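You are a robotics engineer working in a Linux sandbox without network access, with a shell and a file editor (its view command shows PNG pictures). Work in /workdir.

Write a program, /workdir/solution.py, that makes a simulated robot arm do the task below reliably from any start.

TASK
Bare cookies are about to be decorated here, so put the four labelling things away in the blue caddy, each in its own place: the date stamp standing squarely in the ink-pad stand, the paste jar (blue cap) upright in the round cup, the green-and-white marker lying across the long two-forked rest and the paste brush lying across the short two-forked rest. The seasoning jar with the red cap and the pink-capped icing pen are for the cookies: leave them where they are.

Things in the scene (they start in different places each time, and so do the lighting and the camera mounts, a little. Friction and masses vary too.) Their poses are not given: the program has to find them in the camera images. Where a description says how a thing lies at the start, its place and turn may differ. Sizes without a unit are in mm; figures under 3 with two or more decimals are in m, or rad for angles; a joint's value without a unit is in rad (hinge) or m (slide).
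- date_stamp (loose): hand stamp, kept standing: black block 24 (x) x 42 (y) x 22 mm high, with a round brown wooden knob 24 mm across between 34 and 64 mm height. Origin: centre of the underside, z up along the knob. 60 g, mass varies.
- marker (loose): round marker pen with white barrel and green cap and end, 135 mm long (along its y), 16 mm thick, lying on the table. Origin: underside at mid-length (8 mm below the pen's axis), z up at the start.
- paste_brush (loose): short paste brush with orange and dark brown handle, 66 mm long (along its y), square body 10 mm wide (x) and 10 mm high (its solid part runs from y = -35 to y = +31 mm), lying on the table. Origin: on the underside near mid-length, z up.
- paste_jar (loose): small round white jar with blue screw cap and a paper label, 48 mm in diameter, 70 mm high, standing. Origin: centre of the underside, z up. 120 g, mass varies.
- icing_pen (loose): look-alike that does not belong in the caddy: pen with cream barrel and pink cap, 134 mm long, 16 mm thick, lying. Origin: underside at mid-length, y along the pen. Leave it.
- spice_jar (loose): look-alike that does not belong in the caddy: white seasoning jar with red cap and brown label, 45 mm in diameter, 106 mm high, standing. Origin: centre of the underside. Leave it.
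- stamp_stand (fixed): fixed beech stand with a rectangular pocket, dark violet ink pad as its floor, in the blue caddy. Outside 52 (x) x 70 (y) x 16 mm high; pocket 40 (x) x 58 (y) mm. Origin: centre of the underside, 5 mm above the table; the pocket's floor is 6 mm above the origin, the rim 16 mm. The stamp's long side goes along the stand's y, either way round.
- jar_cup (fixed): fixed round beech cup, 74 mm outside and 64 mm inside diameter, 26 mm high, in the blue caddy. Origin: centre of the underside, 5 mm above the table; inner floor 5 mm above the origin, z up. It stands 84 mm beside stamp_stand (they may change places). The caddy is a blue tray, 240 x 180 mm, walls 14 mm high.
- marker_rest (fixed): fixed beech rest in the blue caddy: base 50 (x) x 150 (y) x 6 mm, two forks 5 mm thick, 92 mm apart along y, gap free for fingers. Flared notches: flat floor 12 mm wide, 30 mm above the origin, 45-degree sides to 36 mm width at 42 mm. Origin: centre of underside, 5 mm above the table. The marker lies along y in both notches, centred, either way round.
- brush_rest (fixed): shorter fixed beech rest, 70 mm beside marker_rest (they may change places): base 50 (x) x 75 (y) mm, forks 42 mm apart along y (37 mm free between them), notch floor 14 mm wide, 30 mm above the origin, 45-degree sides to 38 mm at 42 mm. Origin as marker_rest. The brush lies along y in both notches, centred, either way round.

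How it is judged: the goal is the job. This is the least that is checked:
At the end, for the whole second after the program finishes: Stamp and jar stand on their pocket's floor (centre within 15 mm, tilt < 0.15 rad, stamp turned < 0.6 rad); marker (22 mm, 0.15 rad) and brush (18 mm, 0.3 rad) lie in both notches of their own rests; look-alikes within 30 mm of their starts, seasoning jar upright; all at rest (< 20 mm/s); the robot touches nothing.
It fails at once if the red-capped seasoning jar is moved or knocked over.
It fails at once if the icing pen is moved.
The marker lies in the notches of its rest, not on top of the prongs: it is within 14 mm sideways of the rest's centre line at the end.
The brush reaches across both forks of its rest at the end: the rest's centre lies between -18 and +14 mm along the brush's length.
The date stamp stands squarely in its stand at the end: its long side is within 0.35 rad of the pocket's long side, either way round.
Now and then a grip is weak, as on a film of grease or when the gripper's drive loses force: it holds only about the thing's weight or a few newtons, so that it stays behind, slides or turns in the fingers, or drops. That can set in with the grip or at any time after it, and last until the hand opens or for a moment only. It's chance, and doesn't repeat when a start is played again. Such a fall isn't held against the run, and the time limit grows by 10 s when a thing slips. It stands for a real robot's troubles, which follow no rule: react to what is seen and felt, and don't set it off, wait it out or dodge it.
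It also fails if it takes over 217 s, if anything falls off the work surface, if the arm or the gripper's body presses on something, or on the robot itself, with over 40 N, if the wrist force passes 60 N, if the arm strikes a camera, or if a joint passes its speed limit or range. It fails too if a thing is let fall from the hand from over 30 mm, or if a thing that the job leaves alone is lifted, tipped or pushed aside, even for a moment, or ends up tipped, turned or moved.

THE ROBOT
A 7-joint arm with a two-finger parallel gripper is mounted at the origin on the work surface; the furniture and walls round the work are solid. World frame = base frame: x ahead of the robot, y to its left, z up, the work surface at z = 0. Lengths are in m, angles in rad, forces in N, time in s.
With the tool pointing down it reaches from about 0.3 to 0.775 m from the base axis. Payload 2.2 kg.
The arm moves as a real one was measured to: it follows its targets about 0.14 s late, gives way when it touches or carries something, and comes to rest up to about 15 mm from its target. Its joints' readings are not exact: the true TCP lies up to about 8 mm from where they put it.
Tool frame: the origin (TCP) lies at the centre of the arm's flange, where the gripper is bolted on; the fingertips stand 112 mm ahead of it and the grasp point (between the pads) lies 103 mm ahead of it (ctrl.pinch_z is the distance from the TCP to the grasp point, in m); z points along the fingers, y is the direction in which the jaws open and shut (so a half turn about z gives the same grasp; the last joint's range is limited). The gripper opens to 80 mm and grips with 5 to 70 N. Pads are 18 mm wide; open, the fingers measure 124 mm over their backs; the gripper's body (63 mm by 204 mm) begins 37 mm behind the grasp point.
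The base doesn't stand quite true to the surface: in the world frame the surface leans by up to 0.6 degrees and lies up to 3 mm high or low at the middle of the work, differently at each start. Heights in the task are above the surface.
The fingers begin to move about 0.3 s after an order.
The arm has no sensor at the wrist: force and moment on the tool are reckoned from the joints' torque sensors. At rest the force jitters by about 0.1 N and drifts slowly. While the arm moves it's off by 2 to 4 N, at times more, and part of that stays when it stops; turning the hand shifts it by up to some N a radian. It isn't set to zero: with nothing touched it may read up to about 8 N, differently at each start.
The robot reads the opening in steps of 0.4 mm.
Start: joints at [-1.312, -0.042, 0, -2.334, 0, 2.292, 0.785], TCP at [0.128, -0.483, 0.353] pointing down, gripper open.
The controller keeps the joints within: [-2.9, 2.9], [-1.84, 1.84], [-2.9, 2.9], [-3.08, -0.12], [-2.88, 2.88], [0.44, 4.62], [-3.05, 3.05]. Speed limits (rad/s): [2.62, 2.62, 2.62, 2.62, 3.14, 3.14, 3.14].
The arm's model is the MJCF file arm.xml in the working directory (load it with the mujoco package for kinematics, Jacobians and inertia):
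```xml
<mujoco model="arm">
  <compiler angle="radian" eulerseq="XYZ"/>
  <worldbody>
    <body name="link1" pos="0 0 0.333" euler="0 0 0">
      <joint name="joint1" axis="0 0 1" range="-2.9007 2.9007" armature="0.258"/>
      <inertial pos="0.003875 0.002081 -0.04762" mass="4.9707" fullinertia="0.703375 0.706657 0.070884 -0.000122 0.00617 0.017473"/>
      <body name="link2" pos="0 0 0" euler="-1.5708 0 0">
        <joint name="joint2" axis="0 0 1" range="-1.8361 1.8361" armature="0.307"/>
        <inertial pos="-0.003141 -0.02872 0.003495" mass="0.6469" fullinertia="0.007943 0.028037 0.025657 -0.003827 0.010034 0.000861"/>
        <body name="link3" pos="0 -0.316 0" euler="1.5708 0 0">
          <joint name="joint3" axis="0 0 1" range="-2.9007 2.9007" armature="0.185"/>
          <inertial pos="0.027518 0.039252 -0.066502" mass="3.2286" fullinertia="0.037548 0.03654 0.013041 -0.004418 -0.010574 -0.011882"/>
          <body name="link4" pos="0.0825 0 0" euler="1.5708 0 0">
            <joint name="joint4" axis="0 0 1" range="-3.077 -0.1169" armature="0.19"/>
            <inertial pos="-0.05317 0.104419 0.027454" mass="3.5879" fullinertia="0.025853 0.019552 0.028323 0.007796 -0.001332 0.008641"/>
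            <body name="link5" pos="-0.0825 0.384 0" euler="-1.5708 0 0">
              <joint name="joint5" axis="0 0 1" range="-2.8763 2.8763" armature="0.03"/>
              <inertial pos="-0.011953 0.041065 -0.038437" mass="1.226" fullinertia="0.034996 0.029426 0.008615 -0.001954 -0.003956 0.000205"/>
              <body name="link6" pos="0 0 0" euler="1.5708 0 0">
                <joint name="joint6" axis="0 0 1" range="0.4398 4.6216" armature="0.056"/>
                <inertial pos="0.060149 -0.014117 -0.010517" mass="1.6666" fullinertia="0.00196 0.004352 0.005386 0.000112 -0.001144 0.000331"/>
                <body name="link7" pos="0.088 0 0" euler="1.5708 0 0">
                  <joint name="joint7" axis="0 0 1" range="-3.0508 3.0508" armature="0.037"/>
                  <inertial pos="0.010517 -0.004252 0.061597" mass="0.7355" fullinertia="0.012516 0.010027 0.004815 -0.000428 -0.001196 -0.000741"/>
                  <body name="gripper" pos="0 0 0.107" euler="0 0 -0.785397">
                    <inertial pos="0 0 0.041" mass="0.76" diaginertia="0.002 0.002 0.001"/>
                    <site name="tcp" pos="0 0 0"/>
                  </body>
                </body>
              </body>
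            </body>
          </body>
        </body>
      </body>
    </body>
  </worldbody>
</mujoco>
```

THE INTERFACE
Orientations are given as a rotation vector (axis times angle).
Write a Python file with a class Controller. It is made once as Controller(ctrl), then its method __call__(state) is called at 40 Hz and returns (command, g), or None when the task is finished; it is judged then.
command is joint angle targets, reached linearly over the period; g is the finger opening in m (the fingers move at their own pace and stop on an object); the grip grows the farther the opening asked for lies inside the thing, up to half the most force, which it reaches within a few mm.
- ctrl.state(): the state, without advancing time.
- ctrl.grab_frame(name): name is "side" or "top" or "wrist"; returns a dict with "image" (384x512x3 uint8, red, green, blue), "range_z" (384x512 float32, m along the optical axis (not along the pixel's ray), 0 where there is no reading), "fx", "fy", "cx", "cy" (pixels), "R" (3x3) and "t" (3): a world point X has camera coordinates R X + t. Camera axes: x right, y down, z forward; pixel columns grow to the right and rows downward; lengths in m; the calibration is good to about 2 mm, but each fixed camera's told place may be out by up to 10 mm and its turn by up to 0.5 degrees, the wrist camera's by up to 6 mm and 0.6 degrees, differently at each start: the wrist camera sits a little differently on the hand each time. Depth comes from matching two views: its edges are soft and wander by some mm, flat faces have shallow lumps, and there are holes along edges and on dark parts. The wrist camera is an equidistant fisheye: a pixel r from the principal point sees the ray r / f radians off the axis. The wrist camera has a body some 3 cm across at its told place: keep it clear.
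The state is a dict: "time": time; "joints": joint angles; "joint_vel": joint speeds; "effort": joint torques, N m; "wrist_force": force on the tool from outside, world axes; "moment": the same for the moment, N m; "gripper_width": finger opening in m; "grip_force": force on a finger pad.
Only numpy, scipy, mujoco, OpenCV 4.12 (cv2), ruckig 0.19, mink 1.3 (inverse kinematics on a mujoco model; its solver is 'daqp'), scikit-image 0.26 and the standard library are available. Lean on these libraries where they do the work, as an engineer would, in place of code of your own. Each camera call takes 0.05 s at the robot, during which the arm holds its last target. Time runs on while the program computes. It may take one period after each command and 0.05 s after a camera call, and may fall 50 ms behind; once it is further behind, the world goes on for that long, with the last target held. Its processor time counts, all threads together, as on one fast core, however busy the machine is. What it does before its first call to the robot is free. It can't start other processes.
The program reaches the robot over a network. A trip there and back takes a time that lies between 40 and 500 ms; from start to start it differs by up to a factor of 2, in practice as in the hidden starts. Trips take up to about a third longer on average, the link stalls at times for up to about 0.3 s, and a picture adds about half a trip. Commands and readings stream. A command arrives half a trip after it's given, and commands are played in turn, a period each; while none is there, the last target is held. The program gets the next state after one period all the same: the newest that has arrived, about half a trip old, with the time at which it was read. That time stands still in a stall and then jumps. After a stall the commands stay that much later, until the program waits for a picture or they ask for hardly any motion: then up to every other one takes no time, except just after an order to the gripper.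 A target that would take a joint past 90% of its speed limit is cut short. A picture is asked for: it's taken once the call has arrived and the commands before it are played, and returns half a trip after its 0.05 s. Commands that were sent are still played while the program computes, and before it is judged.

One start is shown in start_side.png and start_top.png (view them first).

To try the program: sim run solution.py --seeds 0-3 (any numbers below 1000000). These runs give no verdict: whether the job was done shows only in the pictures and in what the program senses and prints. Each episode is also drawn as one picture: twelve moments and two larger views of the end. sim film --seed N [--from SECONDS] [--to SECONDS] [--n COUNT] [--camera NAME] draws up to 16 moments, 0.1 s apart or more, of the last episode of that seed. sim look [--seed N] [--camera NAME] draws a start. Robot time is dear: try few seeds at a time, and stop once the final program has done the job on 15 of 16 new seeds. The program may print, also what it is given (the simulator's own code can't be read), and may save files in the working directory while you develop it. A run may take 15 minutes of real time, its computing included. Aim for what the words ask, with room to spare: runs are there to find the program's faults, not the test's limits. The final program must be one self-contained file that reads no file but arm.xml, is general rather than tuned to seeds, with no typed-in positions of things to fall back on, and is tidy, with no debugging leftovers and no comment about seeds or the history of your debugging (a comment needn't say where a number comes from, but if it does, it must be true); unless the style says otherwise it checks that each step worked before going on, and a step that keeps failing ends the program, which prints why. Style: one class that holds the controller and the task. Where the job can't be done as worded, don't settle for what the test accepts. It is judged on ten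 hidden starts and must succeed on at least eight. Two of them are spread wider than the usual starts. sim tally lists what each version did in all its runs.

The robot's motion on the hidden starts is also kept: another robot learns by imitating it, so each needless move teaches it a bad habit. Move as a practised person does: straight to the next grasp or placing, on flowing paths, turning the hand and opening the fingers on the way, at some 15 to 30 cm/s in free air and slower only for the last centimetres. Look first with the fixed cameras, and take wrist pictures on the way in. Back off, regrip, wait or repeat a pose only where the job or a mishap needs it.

View /workdir/start_side.png

View /workdir/start_top.png

```bash
cd /workdir; ls -la; sim --help; cat arm.xml | head -5; python -V; nproc
```

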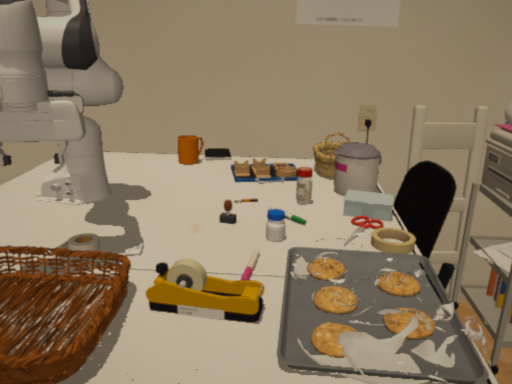

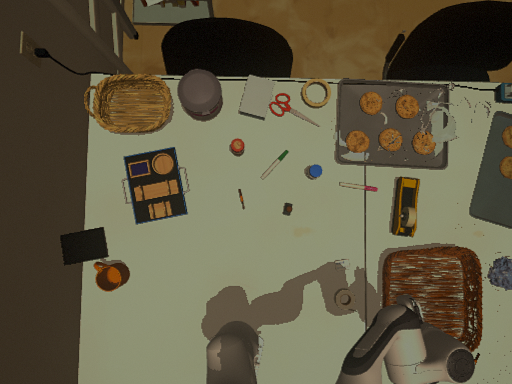

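```text
total 504
drwxr-xr-x  3 agent agent   4096 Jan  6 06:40 .
drwxr-xr-x 23 root  root    4096 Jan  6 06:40 ..
-rw-r--r--  1 agent agent   2529 Jan  1  1970 arm.xml
drwxr-xr-x  2 agent agent   4096 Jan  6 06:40 pics
-rw-r--r--  1 agent agent 217339 Jan  1  1970 start_side.png
-rw-r--r--  1 agent agent 278087 Jan  1  1970 start_top.png
usage: sim [-h] {run,look,film,tally} ...

positional arguments:
  {run,look,film,tally}

options:
  -h, --help            show this help message and exit
<mujoco model="arm">
  <compiler angle="radian" eulerseq="XYZ"/>
  <worldbody>
    <body name="link1" pos="0 0 0.333" euler="0 0 0">
      <joint name="joint1" axis="0 0 1" range="-2.9007 2.9007" armature="0.258"/>
Python 3.13.15
4
```

```bash
cd /workdir; for c in run look film tally; do sim $c --help; done; ls pics; sim tally; pip list 2>/dev/null
```

```text
usage: sim run [-h] [--seeds SEEDS] [--film] program

positional arguments:
  program

options:
  -h, --help     show this help message and exit
  --seeds SEEDS
  --film
usage: sim look [-h] [--seed SEED] [--camera CAMERA]

options:
  -h, --help       show this help message and exit
  --seed SEED
  --camera CAMERA
usage: sim film [-h] [--seed SEED] [--from START] [--to STOP] [--n N]
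                [--camera CAMERA]

options:
  -h, --help       show this help message and exit
  --seed SEED
  --from START
  --to STOP
  --n N
  --camera CAMERA
usage: sim tally [-h] [program]

positional arguments:
  program

options:
  -h, --help  show this help message and exit
no runs yet
```

```bash
cd /workdir; sim look --seed 1; sim look --seed 1 --camera wrist; sim look --seed 2 --camera top; ls pics
mkdir -p dev data
cat > dev/cap.py <<'E'
import numpy as np, pickle, time, os
class Controller:
    def __init__(s, ctrl):
        s.c=ctrl
        print([a for a in dir(ctrl) if not a.startswith('_')], ctrl.pinch_z)
    def __call__(s, st):
        print(st)
        out={}
        for n in ['top','side','wrist','top']:
            f=s.c.grab_frame(n); print(n, s.c.state()['time'])
            out[n if n not in out else n+'2']=f
        out['state']=s.c.state()
        k=len([f for f in os.listdir('/workdir/data') if f.startswith('cap')])
        pickle.dump(out,open('/workdir/data/cap%d_%d.pkl'%(k,os.getpid()),'wb'))
        return None
E
time sim run dev/cap.py --seeds 0-1; ls data
```

```text
picture: /workdir/pics/look_1.png
picture: /workdir/pics/look_2.png
picture: /workdir/pics/look_3.png
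look_1.png
look_2.png
look_3.png
seed 0: ran (2.72 s, 0.12 s of it while the program computed)
  peaks (forces smoothed over 0.04 s; joint_speed as a share of its limit): {'wrist_N': 0.04, 'joint_speed': 0.0}
  printed:
    ['PlanningError', 'grab_frame', 'pinch_z', 'state'] 0.1034
    {'time': 0.0, 'joints': array([-1.31210284e+00, -4.09873824e-02,  1.35803449e-04, -2.33405890e+00,
           -1.30186996e-07,  2.29224930e+00,  7.85405298e-01]), 'joint_vel': array([-0.00099199, -0.00076456, -0.00099783, -0.00027255,  0.00043437,
            0.00130469,  0.00030008]), 'effort': array([-9.05406967e-01, -2.79245544e+01, -9.23306387e-01,  2.21743208e+01,
            3.47476508e-01,  2.77586591e+00, -2.65559980e-03]), 'wrist_force': array([ 1.30922573,  1.29979464, -2.09955211]), 'moment': array([ 0.2193309 , -0.12363799,  0.0591827 ]), 'grip_force': 0.0, 'gripper_width': 0.08052000000000001}
    top 0.3667
    side 0.6917
    wrist 0.9917
    top 1.3167
seed 1: ran (2.44 s)
  peaks (forces smoothed over 0.04 s; joint_speed as a share of its limit): {'wrist_N': 0.09, 'joint_speed': 0.0}
  printed:
    ['PlanningError', 'grab_frame', 'pinch_z', 'state'] 0.1034
    {'time': 0.0, 'joints': array([-1.31209937e+00, -4.09811123e-02,  1.00857422e-04, -2.33406066e+00,
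            8.77638486e-07,  2.29225954e+00,  7.85398526e-01]), 'joint_vel': array([-0.0008842 ,  0.00014373,  0.00104303,  0.00068374,  0.00051351,
            0.00051492,  0.0002406 ]), 'effort': array([  0.5593046 , -27.1033245 ,   0.54504005,  20.41542469,
             0.49011141,   2.13300543,  -0.06947317]), 'wrist_force': array([-0.14253784, -2.10650656, -0.56480053]), 'moment': array([-0.00570912, -0.00580581, -0.00145336]), 'grip_force': 0.0, 'gripper_width': 0.08052000000000001}
    top 0.2083
    side 0.4833
    wrist 0.775
    top 1.05
2 run
cap0_981.pkl
cap1_980.pkl

real	0m23.008s
user	0m0.052s
sys	0m0.023s
```

```bash
cd /workdir; cat > dev/v.py <<'E'
import pickle,glob,cv2,numpy as np
np.set_printoptions(precision=4,suppress=True)
for i,p in enumerate(sorted(glob.glob('data/cap*'))):
    d=pickle.load(open(p,'rb'))
    rows=[]
    for n in ['top','side','wrist']:
        f=d[n]; print(n,{k:v for k,v in f.items() if k not in('image','range_z')}, 'pos',-f['R'].T@f['t'])
        z=f['range_z']
        dv=cv2.applyColorMap(np.clip(z/ (1.6 if n!='wrist' else .6)*255,0,255).astype(np.uint8),cv2.COLORMAP_TURBO); dv[z==0]=0
        rows.append(np.hstack([f['image'][...,::-1],dv]))
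    cv2.imwrite(f'pics/c{i}.png',np.vstack(rows))
E
python dev/v.py
```

View /workdir/pics/c0.png

View /workdir/pics/c1.png

View /workdir/pics/look_3.png

```text
top {'fx': 382.3813054104297, 'fy': 382.3813054104297, 'cx': 252.7202900999443, 'cy': 191.34242338940965, 'R': array([[-0.0191, -0.9998,  0.004 ],
       [-0.9995,  0.019 , -0.0248],
       [ 0.0247, -0.0045, -0.9997]]), 't': array([-0.017 ,  0.4918,  1.334 ])} pos [ 0.4582 -0.0204  1.3458]
side {'fx': 456.13913852670925, 'fy': 456.13913852670925, 'cx': 260.16758556245253, 'cy': 190.7040531278949, 'R': array([[ 0.9979,  0.0619, -0.0207],
       [ 0.003 , -0.3593, -0.9332],
       [-0.0652,  0.9311, -0.3588]]), 't': array([-0.5058,  0.0009,  1.3961])} pos [ 0.5957 -1.2683  0.4912]
wrist {'fx': 297.3186396354542, 'fy': 297.3186396354542, 'cx': 254.2552968825508, 'cy': 193.47064420030645, 'R': array([[-0.9667, -0.2558, -0.0002],
       [-0.2401,  0.9074,  0.3449],
       [-0.088 ,  0.3335, -0.9386]]), 't': array([-0.0035,  0.4236,  0.5115])} pos [ 0.1434 -0.5559  0.334 ]
top {'fx': 382.3813054104297, 'fy': 382.3813054104297, 'cx': 252.7202900999443, 'cy': 191.34242338940965, 'R': array([[-0.0002, -1.    , -0.0044],
       [-0.9984,  0.0004, -0.057 ],
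       [ 0.057 ,  0.0044, -0.9984]]), 't': array([-0.0135,  0.5291,  1.3279])} pos [ 0.4525 -0.0195  1.3559]
side {'fx': 456.13913852670925, 'fy': 456.13913852670925, 'cx': 260.16758556245253, 'cy': 190.7040531278949, 'R': array([[ 0.9986,  0.0467, -0.0241],
       [-0.0079, -0.3208, -0.9471],
       [-0.052 ,  0.946 , -0.32  ]]), 't': array([-0.5025,  0.0341,  1.385 ])} pos [ 0.5741 -1.2758  0.4634]
wrist {'fx': 297.3186396354542, 'fy': 297.3186396354542, 'cx': 254.2552968825508, 'cy': 193.47064420030645, 'R': array([[-0.9667, -0.2558, -0.0002],
       [-0.2401,  0.9074,  0.3449],
       [-0.0881,  0.3335, -0.9386]]), 't': array([-0.0035,  0.4236,  0.5115])} pos [ 0.1434 -0.5559  0.334 ]
```

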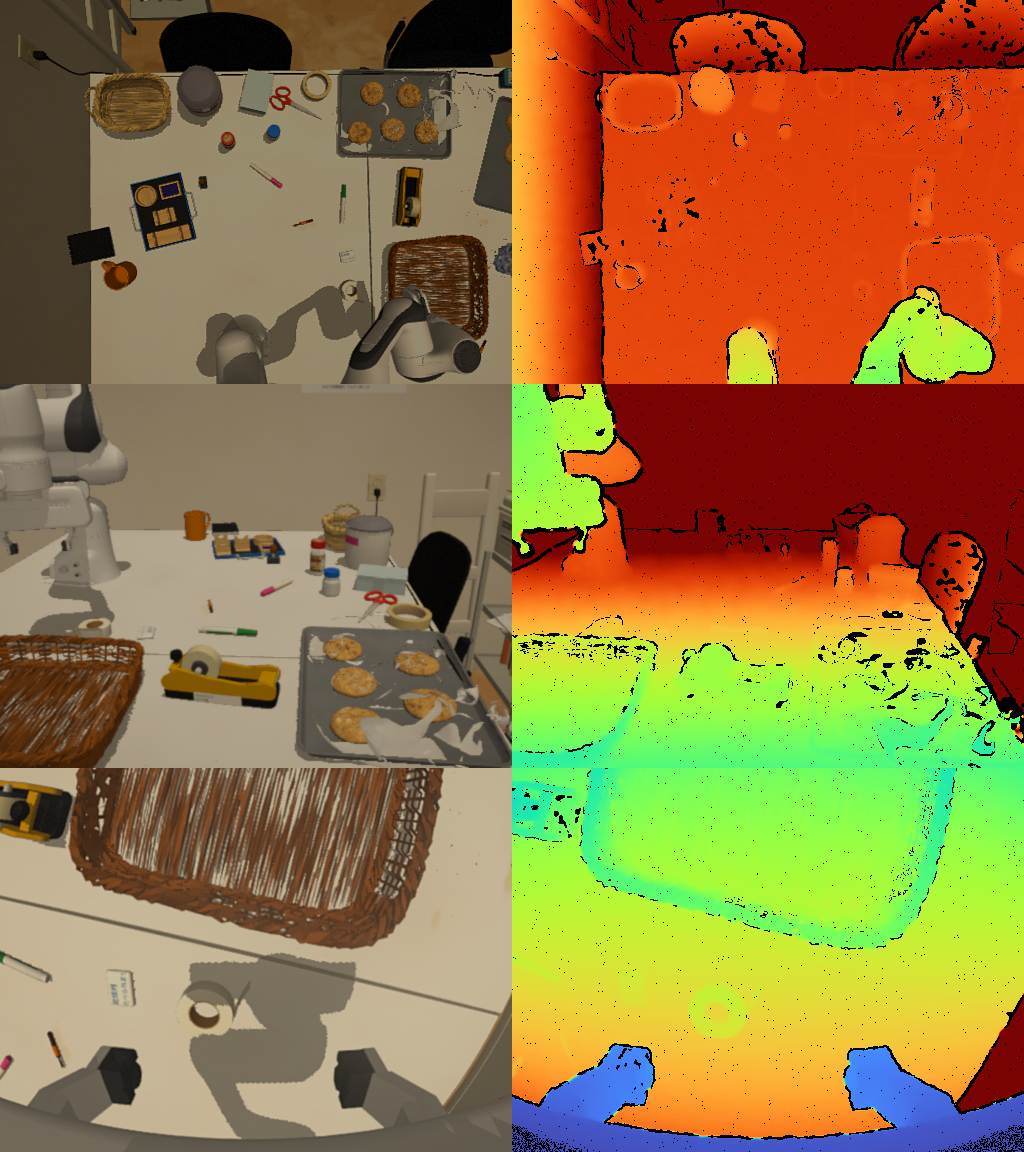

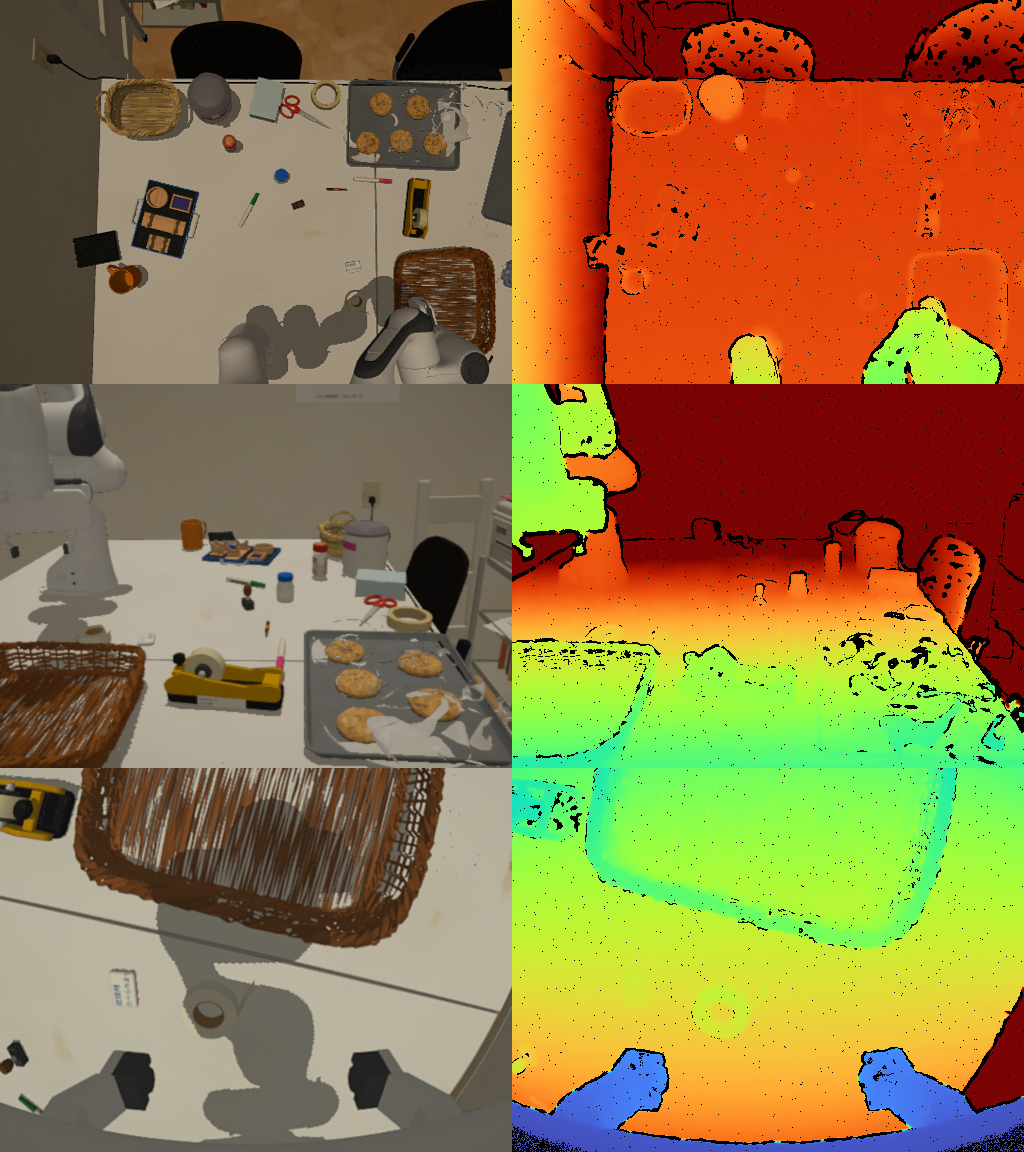

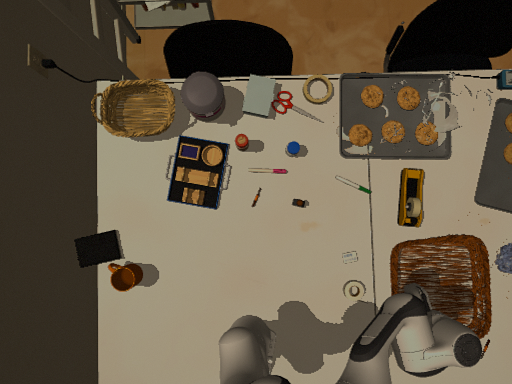

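```bash
cd /workdir; mkdir -p looks; time (for s in $(seq 3 26); do p=$(sim look --seed $s --camera top | awk '{print $2}'); mv $p looks/top_$s.png; done)
python - <<'E'
import cv2,numpy as np
ims=[cv2.imread(f'looks/top_{s}.png')[60:310,70:450] for s in range(3,27)]
for k in range(2):
    a=ims[k*12:k*12+12]
    m=np.vstack([np.hstack(a[i*3:i*3+3]) for i in range(4)])
    cv2.imwrite(f'pics/m{k}.png',cv2.resize(m,None,fx=1.5,fy=1.5,interpolation=cv2.INTER_CUBIC))
E
```

View /workdir/pics/m0.png

View /workdir/pics/m1.png

```text

real	3m38.599s
user	0m1.279s
sys	0m0.921s
```

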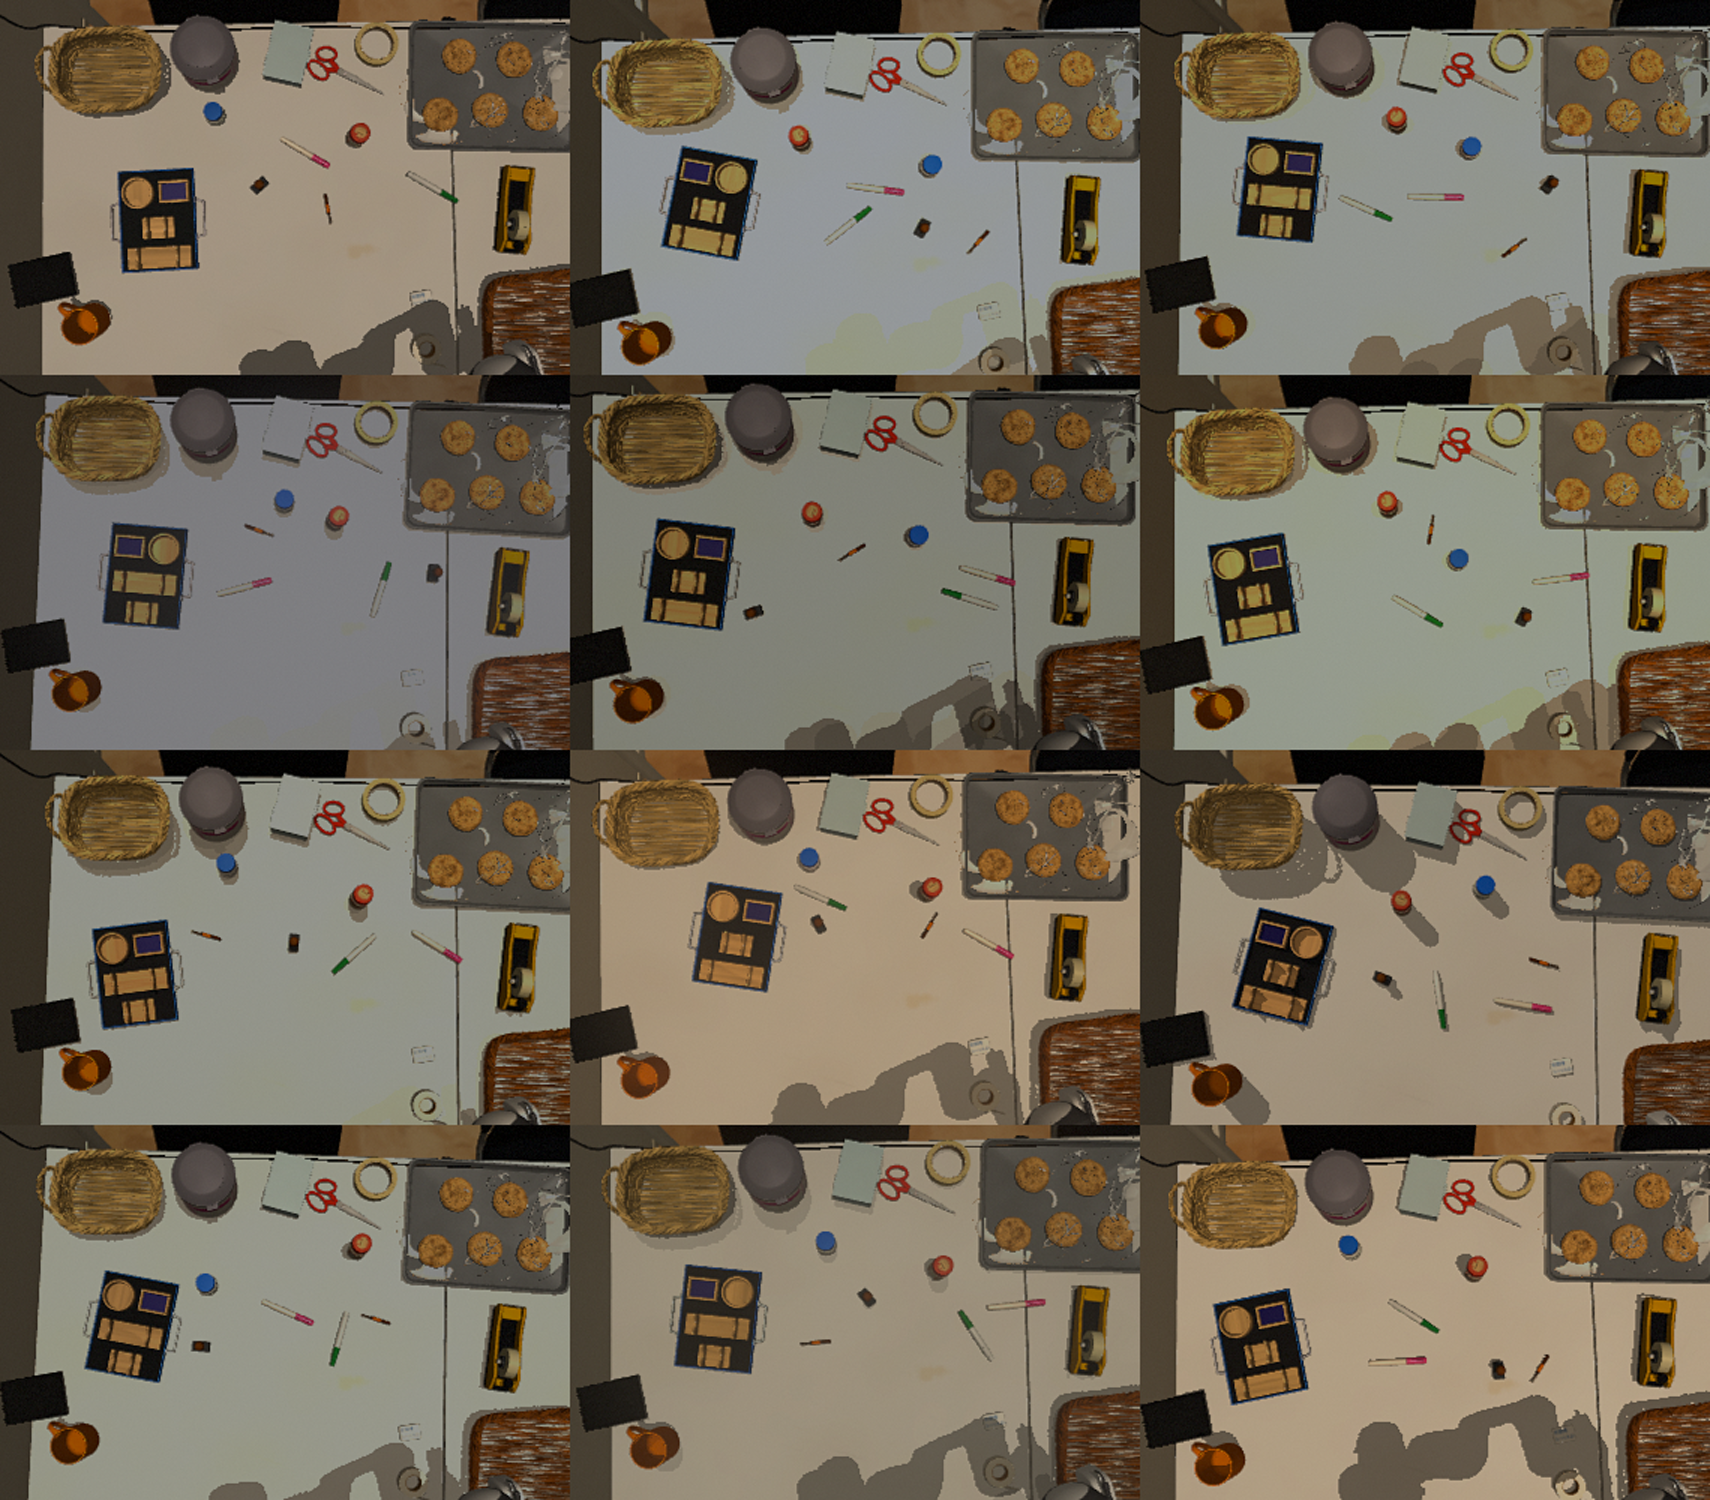

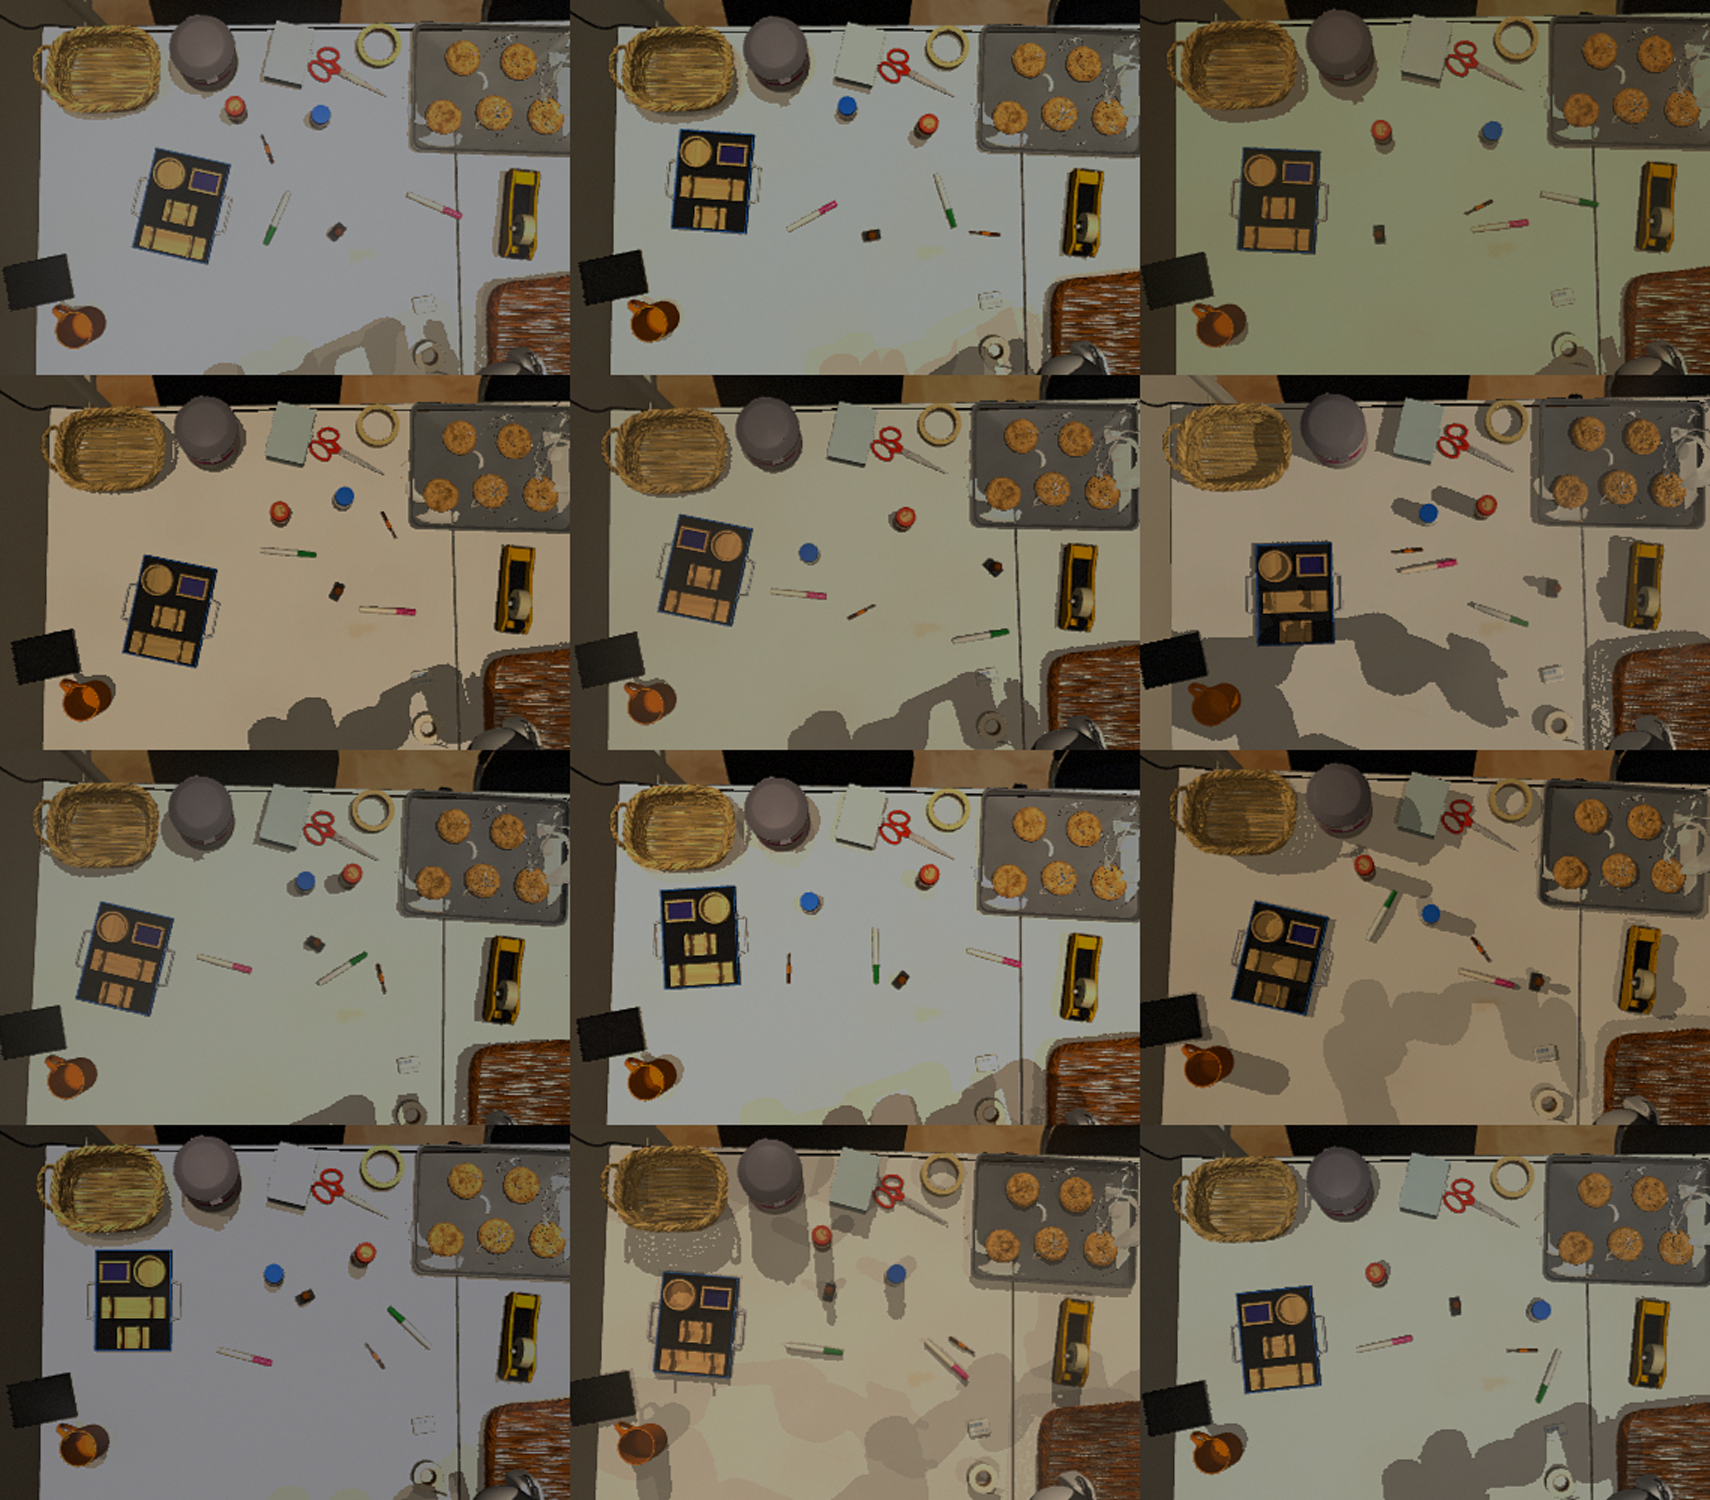

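```bash
cd /workdir; cat > dev/v2.py <<'E'
import pickle,glob,cv2,numpy as np
np.set_printoptions(precision=4,suppress=True)
def cloud(f,fish=False):
    v,u=np.mgrid[:384,:512]
    x=(u-f['cx'])/f['fx']; y=(v-f['cy'])/f['fy']
    if fish:
        r=np.hypot(x,y); k=np.tan(r)/np.maximum(r,1e-9); x=x*k;y=y*k
    z=f['range_z']
    return (np.stack([x*z,y*z,z],-1)-f['t'])@f['R']
rows=[]
for i,p in enumerate(sorted(glob.glob('data/cap*'))):
    d=pickle.load(open(p,'rb'))
    f=d['top'];P=cloud(f)
    m=(f['range_z']>0)&(abs(P[...,2])<.02)&(P[...,0]>.2)&(P[...,0]<.75)&(abs(P[...,1])<.5)
    for _ in range(4):
        A=np.c_[P[m][:,:2],np.ones(m.sum())];c=np.linalg.lstsq(A,P[m][:,2],rcond=None)[0]
        h=P[...,2]-P[...,:2]@c[:2]-c[2]; m&=abs(h)<.007
    print(c,h[m].std(), (d['top2']['range_z']-f['range_z'])[m&(d['top2']['range_z']>0)].std())
    dv=cv2.applyColorMap(np.clip((h+.01)/.08*255,0,255).astype(np.uint8),cv2.COLORMAP_TURBO); dv[f['range_z']==0]=0
    s=np.s_[100:270,120:400]
    rows.append(cv2.resize(np.hstack([f['image'][s][...,::-1],dv[s]]),None,fx=3.4,fy=3.4,interpolation=cv2.INTER_NEAREST))
    f=d['wrist'];P=cloud(f,True)
    m=(f['range_z']>0)&(abs(P[...,2])<.01)
    for _ in range(4):
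        A=np.c_[P[m][:,:2],np.ones(m.sum())];c=np.linalg.lstsq(A,P[m][:,2],rcond=None)[0]
        h=P[...,2]-P[...,:2]@c[:2]-c[2]; m&=abs(h)<.003
    print('wrist',c,h[m].std())
cv2.imwrite('pics/a.png',np.vstack(rows))
E
python dev/v2.py
```

View /workdir/pics/a.png

```text
[-0.0099  0.0059 -0.0002] 0.0029910824478375604 0.003983065
wrist [-0.0051 -0.0059  0.0073] 0.0007456318662693053
[-0.0026  0.0068  0.0056] 0.003017735752383669 0.0040282374
wrist [0.0057 0.0008 0.0088] 0.0007386528453960305
```

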